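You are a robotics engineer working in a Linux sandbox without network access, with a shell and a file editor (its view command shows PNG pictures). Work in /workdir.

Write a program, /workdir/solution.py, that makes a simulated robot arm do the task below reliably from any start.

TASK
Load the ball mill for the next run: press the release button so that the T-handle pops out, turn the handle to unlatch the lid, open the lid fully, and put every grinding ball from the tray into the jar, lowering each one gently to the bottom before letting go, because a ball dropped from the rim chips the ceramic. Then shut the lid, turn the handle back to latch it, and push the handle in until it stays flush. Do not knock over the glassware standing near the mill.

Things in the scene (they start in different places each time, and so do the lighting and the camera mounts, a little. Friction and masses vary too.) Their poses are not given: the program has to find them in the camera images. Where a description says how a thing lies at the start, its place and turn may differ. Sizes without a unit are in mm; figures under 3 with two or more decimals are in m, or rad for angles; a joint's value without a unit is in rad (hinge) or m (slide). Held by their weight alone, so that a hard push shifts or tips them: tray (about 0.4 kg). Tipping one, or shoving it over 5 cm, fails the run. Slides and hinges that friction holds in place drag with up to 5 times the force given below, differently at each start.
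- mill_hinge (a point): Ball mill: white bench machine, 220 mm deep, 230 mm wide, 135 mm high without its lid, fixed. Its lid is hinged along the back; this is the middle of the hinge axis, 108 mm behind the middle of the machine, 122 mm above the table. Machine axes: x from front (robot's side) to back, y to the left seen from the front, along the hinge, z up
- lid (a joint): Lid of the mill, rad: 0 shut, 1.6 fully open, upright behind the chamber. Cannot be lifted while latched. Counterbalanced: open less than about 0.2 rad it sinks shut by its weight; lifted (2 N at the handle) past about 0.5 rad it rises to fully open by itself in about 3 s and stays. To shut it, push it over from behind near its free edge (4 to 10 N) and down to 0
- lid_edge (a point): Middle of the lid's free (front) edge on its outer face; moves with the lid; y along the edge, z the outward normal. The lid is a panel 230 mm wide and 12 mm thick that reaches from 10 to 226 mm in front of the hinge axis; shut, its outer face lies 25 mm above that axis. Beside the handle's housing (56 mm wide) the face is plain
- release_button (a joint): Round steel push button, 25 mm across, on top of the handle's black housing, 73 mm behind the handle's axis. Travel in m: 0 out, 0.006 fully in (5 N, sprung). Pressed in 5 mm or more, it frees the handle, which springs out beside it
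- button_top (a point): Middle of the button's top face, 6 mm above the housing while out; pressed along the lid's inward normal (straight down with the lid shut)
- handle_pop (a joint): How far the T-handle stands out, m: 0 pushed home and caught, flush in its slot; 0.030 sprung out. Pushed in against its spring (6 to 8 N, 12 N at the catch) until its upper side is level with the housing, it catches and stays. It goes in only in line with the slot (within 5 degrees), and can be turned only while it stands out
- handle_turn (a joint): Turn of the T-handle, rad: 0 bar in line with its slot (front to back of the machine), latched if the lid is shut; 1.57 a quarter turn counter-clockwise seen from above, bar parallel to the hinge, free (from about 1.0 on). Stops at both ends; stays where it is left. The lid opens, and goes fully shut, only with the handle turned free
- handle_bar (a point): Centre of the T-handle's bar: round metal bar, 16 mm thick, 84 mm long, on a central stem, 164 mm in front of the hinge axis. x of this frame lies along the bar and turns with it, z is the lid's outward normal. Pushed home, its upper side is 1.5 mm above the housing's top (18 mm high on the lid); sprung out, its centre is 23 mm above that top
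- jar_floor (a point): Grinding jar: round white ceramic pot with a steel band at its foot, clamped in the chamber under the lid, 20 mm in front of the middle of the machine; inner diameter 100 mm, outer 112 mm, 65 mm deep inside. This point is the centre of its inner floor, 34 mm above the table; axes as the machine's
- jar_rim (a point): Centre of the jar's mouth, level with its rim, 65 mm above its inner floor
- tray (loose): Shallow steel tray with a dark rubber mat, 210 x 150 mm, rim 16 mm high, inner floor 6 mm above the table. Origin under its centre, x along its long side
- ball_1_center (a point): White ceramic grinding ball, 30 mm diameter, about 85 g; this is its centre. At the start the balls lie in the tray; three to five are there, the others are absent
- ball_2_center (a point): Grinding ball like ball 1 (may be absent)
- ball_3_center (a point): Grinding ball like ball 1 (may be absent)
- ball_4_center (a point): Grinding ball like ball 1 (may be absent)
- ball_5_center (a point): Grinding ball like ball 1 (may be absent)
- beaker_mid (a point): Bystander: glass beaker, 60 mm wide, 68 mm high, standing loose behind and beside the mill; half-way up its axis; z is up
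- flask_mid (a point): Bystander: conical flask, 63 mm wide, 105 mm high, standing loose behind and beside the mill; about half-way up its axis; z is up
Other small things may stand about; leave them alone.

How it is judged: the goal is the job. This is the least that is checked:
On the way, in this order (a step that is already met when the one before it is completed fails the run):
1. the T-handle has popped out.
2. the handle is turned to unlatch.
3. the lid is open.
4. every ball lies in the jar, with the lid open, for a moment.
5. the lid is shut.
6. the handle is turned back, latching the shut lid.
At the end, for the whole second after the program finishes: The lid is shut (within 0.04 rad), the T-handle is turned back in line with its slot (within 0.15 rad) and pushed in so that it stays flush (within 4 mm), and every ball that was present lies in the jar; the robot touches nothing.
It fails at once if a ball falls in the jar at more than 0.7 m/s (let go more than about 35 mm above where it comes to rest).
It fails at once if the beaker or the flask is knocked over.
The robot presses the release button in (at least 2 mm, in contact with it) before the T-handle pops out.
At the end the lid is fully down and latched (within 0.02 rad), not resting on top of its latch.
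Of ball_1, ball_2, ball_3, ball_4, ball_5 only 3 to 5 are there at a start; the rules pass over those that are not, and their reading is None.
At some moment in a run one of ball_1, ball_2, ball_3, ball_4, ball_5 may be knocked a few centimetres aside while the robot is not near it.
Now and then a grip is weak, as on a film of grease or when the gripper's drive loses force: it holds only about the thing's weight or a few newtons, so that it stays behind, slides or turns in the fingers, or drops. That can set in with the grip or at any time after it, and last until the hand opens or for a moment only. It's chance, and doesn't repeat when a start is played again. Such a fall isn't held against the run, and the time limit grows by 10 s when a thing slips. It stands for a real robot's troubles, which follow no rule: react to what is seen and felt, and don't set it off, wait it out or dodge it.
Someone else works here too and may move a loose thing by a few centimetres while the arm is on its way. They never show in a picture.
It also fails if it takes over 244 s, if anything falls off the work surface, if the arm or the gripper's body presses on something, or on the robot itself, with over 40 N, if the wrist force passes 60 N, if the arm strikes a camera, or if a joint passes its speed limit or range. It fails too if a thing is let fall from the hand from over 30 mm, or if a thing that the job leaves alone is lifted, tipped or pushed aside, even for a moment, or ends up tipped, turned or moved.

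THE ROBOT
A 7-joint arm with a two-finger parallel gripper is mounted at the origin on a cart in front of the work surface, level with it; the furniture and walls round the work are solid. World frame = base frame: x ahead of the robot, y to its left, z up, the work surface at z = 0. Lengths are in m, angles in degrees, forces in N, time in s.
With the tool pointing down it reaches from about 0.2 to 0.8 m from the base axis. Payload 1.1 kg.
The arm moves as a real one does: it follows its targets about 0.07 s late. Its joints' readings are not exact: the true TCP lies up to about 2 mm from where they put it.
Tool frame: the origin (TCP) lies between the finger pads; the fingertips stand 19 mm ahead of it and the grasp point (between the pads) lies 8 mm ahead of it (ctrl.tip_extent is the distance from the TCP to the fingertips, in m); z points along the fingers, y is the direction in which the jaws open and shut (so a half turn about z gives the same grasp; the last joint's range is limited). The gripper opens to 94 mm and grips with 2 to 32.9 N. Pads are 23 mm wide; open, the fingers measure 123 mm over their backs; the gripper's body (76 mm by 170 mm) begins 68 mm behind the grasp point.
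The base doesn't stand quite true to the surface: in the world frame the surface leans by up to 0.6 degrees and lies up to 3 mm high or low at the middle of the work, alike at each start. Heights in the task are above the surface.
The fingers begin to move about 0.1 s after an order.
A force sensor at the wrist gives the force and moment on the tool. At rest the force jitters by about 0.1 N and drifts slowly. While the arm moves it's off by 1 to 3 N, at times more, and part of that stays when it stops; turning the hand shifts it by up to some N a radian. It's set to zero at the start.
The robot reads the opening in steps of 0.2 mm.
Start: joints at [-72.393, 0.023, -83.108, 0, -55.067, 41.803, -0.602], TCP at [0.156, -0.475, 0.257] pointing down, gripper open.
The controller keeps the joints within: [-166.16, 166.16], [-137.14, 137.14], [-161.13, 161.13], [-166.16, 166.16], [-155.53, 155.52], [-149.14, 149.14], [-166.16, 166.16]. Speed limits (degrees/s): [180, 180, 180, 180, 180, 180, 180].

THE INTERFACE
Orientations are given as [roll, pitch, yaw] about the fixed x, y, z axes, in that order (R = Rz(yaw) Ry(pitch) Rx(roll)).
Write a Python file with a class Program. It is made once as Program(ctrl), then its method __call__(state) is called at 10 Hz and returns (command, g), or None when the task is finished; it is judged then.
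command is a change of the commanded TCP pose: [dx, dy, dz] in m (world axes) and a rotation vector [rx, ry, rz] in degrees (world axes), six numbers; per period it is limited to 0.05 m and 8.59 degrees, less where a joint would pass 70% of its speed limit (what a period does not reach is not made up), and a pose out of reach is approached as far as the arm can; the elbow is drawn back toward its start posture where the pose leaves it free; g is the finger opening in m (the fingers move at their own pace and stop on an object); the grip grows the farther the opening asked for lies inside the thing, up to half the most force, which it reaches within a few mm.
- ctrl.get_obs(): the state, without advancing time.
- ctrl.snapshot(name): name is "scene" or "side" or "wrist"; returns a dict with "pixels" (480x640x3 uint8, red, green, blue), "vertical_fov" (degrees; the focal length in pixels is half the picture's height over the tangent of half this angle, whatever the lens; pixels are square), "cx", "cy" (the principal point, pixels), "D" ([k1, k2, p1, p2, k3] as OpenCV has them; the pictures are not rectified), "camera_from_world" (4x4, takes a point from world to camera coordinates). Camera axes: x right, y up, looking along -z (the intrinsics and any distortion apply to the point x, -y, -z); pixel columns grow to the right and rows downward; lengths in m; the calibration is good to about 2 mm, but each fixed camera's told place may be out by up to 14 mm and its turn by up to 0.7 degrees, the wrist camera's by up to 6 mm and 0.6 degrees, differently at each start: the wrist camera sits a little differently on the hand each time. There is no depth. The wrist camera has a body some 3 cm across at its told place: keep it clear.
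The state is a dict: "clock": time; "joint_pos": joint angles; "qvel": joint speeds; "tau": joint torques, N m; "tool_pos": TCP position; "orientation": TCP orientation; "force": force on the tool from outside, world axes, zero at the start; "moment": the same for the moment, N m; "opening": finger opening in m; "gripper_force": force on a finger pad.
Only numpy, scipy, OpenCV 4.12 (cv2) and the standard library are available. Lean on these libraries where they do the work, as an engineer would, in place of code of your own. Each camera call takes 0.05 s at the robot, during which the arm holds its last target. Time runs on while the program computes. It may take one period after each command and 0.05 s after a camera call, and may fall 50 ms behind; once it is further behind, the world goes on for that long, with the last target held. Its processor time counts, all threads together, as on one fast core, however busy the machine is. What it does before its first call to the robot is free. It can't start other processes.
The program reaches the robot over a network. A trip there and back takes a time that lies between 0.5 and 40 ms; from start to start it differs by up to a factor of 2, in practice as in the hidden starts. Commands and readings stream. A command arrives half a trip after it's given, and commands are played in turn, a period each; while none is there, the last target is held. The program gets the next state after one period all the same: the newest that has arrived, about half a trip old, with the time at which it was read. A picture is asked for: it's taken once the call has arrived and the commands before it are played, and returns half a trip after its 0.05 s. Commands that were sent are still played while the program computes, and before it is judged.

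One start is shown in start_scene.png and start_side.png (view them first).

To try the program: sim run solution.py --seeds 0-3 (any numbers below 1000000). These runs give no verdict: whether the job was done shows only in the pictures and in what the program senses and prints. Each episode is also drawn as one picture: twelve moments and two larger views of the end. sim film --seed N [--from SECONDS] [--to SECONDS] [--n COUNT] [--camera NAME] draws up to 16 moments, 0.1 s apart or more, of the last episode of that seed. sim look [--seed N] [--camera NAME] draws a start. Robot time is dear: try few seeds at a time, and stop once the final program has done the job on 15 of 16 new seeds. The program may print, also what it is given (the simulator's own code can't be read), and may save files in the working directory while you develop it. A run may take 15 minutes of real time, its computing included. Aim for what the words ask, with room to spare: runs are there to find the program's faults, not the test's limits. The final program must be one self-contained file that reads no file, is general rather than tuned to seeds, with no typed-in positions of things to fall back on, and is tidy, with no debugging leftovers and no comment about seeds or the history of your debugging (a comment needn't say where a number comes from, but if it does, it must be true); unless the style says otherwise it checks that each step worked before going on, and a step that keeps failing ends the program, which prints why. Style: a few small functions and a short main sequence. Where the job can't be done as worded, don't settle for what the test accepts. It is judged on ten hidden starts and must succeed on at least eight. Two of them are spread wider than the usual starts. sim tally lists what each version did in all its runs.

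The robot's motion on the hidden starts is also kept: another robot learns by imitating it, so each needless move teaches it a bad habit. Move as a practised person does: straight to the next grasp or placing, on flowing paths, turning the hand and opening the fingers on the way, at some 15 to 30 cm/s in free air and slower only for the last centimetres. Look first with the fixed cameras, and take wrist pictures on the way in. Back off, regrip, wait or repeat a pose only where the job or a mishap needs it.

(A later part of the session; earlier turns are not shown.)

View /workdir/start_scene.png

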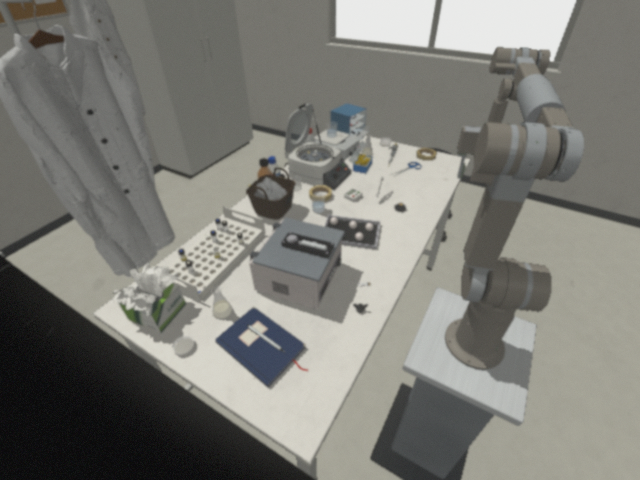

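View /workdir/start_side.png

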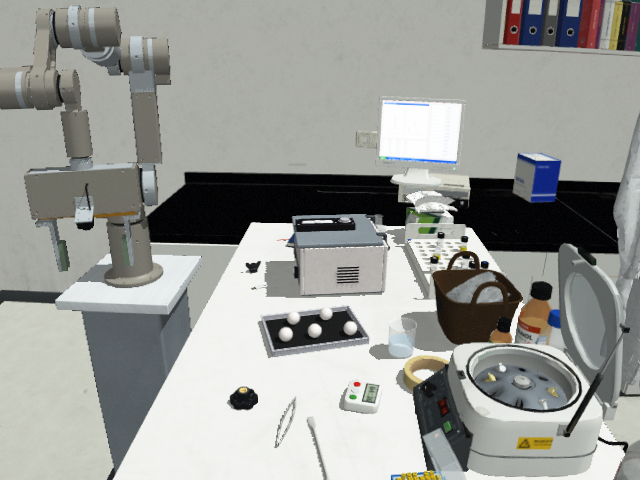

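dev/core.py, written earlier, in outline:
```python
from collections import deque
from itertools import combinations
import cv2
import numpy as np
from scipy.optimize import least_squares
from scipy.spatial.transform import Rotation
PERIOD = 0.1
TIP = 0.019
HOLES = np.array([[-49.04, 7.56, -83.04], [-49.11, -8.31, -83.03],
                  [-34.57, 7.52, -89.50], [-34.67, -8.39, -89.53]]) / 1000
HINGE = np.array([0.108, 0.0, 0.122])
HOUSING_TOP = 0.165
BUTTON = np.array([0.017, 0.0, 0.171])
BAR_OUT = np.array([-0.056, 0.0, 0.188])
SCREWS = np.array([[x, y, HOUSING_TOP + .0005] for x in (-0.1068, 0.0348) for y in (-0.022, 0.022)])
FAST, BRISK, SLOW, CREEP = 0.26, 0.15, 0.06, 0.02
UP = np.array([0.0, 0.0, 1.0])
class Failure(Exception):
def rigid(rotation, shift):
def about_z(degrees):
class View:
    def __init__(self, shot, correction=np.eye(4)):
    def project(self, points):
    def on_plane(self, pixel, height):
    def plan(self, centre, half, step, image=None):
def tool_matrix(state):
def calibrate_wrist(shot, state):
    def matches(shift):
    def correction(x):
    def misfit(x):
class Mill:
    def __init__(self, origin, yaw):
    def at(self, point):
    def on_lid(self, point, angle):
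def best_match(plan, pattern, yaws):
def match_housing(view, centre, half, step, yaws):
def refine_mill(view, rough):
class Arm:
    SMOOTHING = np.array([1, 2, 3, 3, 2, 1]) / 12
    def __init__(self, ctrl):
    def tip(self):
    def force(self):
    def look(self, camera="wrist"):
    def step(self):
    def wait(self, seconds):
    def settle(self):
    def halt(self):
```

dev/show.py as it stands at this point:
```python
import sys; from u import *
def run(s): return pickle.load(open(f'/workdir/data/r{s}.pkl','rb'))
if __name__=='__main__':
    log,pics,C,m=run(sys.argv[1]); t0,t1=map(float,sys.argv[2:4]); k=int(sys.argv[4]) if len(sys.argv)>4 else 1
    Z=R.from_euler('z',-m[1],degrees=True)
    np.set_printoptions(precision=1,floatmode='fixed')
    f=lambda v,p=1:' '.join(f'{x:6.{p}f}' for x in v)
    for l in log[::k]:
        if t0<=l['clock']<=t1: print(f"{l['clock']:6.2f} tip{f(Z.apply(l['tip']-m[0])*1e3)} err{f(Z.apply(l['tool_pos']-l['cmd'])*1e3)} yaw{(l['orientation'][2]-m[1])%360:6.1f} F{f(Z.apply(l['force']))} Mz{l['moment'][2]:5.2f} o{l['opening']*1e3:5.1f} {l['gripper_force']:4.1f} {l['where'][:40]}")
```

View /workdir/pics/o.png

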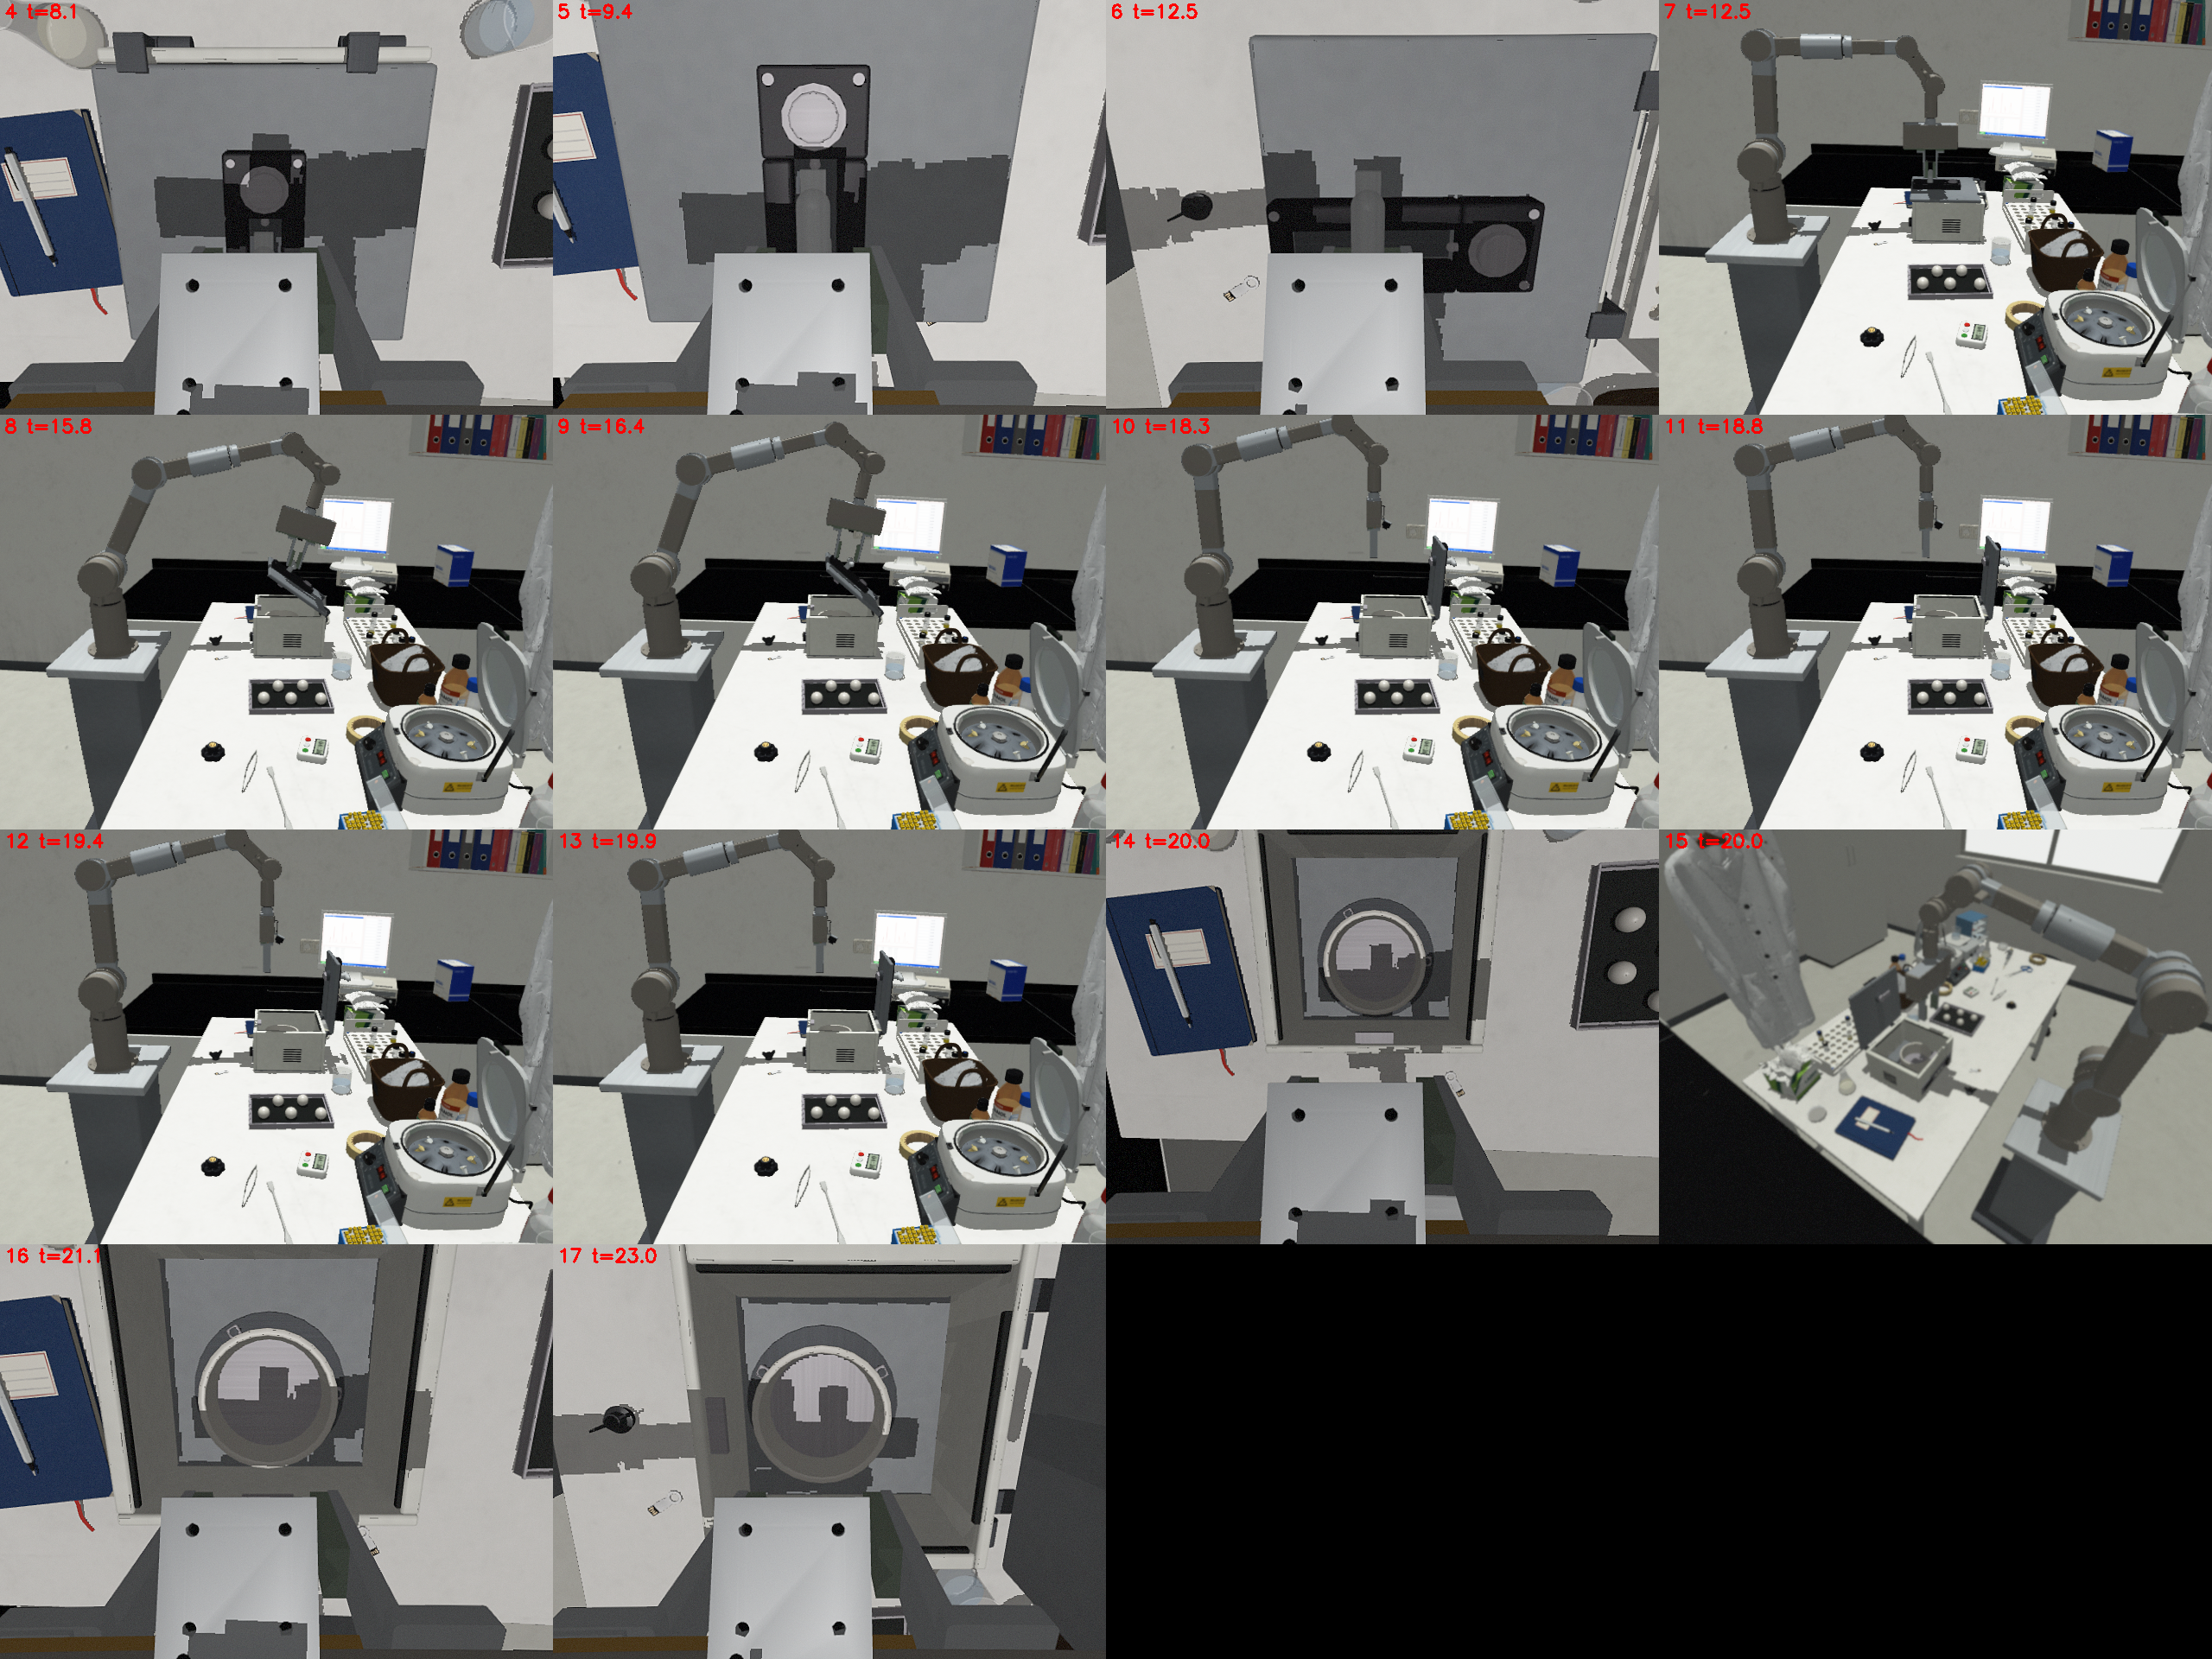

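```bash
cd /workdir/dev; cat >> show.py <<'E'
def mplan(d,C,m,z,half=.15,step=1/3000):
    import core
    v=core.View(d,C if d['cam']=='wrist' else np.eye(4)); o=np.arange(-half,half,step)
    X,Y=np.meshgrid(o,o); P=core.Mill(*m).at(np.c_[X.ravel(),Y.ravel(),X.ravel()*0+z]).reshape(*X.shape,3)
    return cv2.remap(d['pixels'],v.project(P).astype('f4'),None,cv2.INTER_CUBIC)[...,::-1].copy()
E
python3 -c "
from show import *
log,p,C,m=run(3)
T=[mplan(p[14],C,m,.135),mplan(p[17],C,m,.135),mplan(p[16],C,m,.099),mplan(p[16],C,m,.034)]
for t in T: cv2.circle(t,(390,450),150,(0,0,255),1)
cv2.imwrite('../pics/o.png',grid(T,2))"
```

View /workdir/pics/o.png

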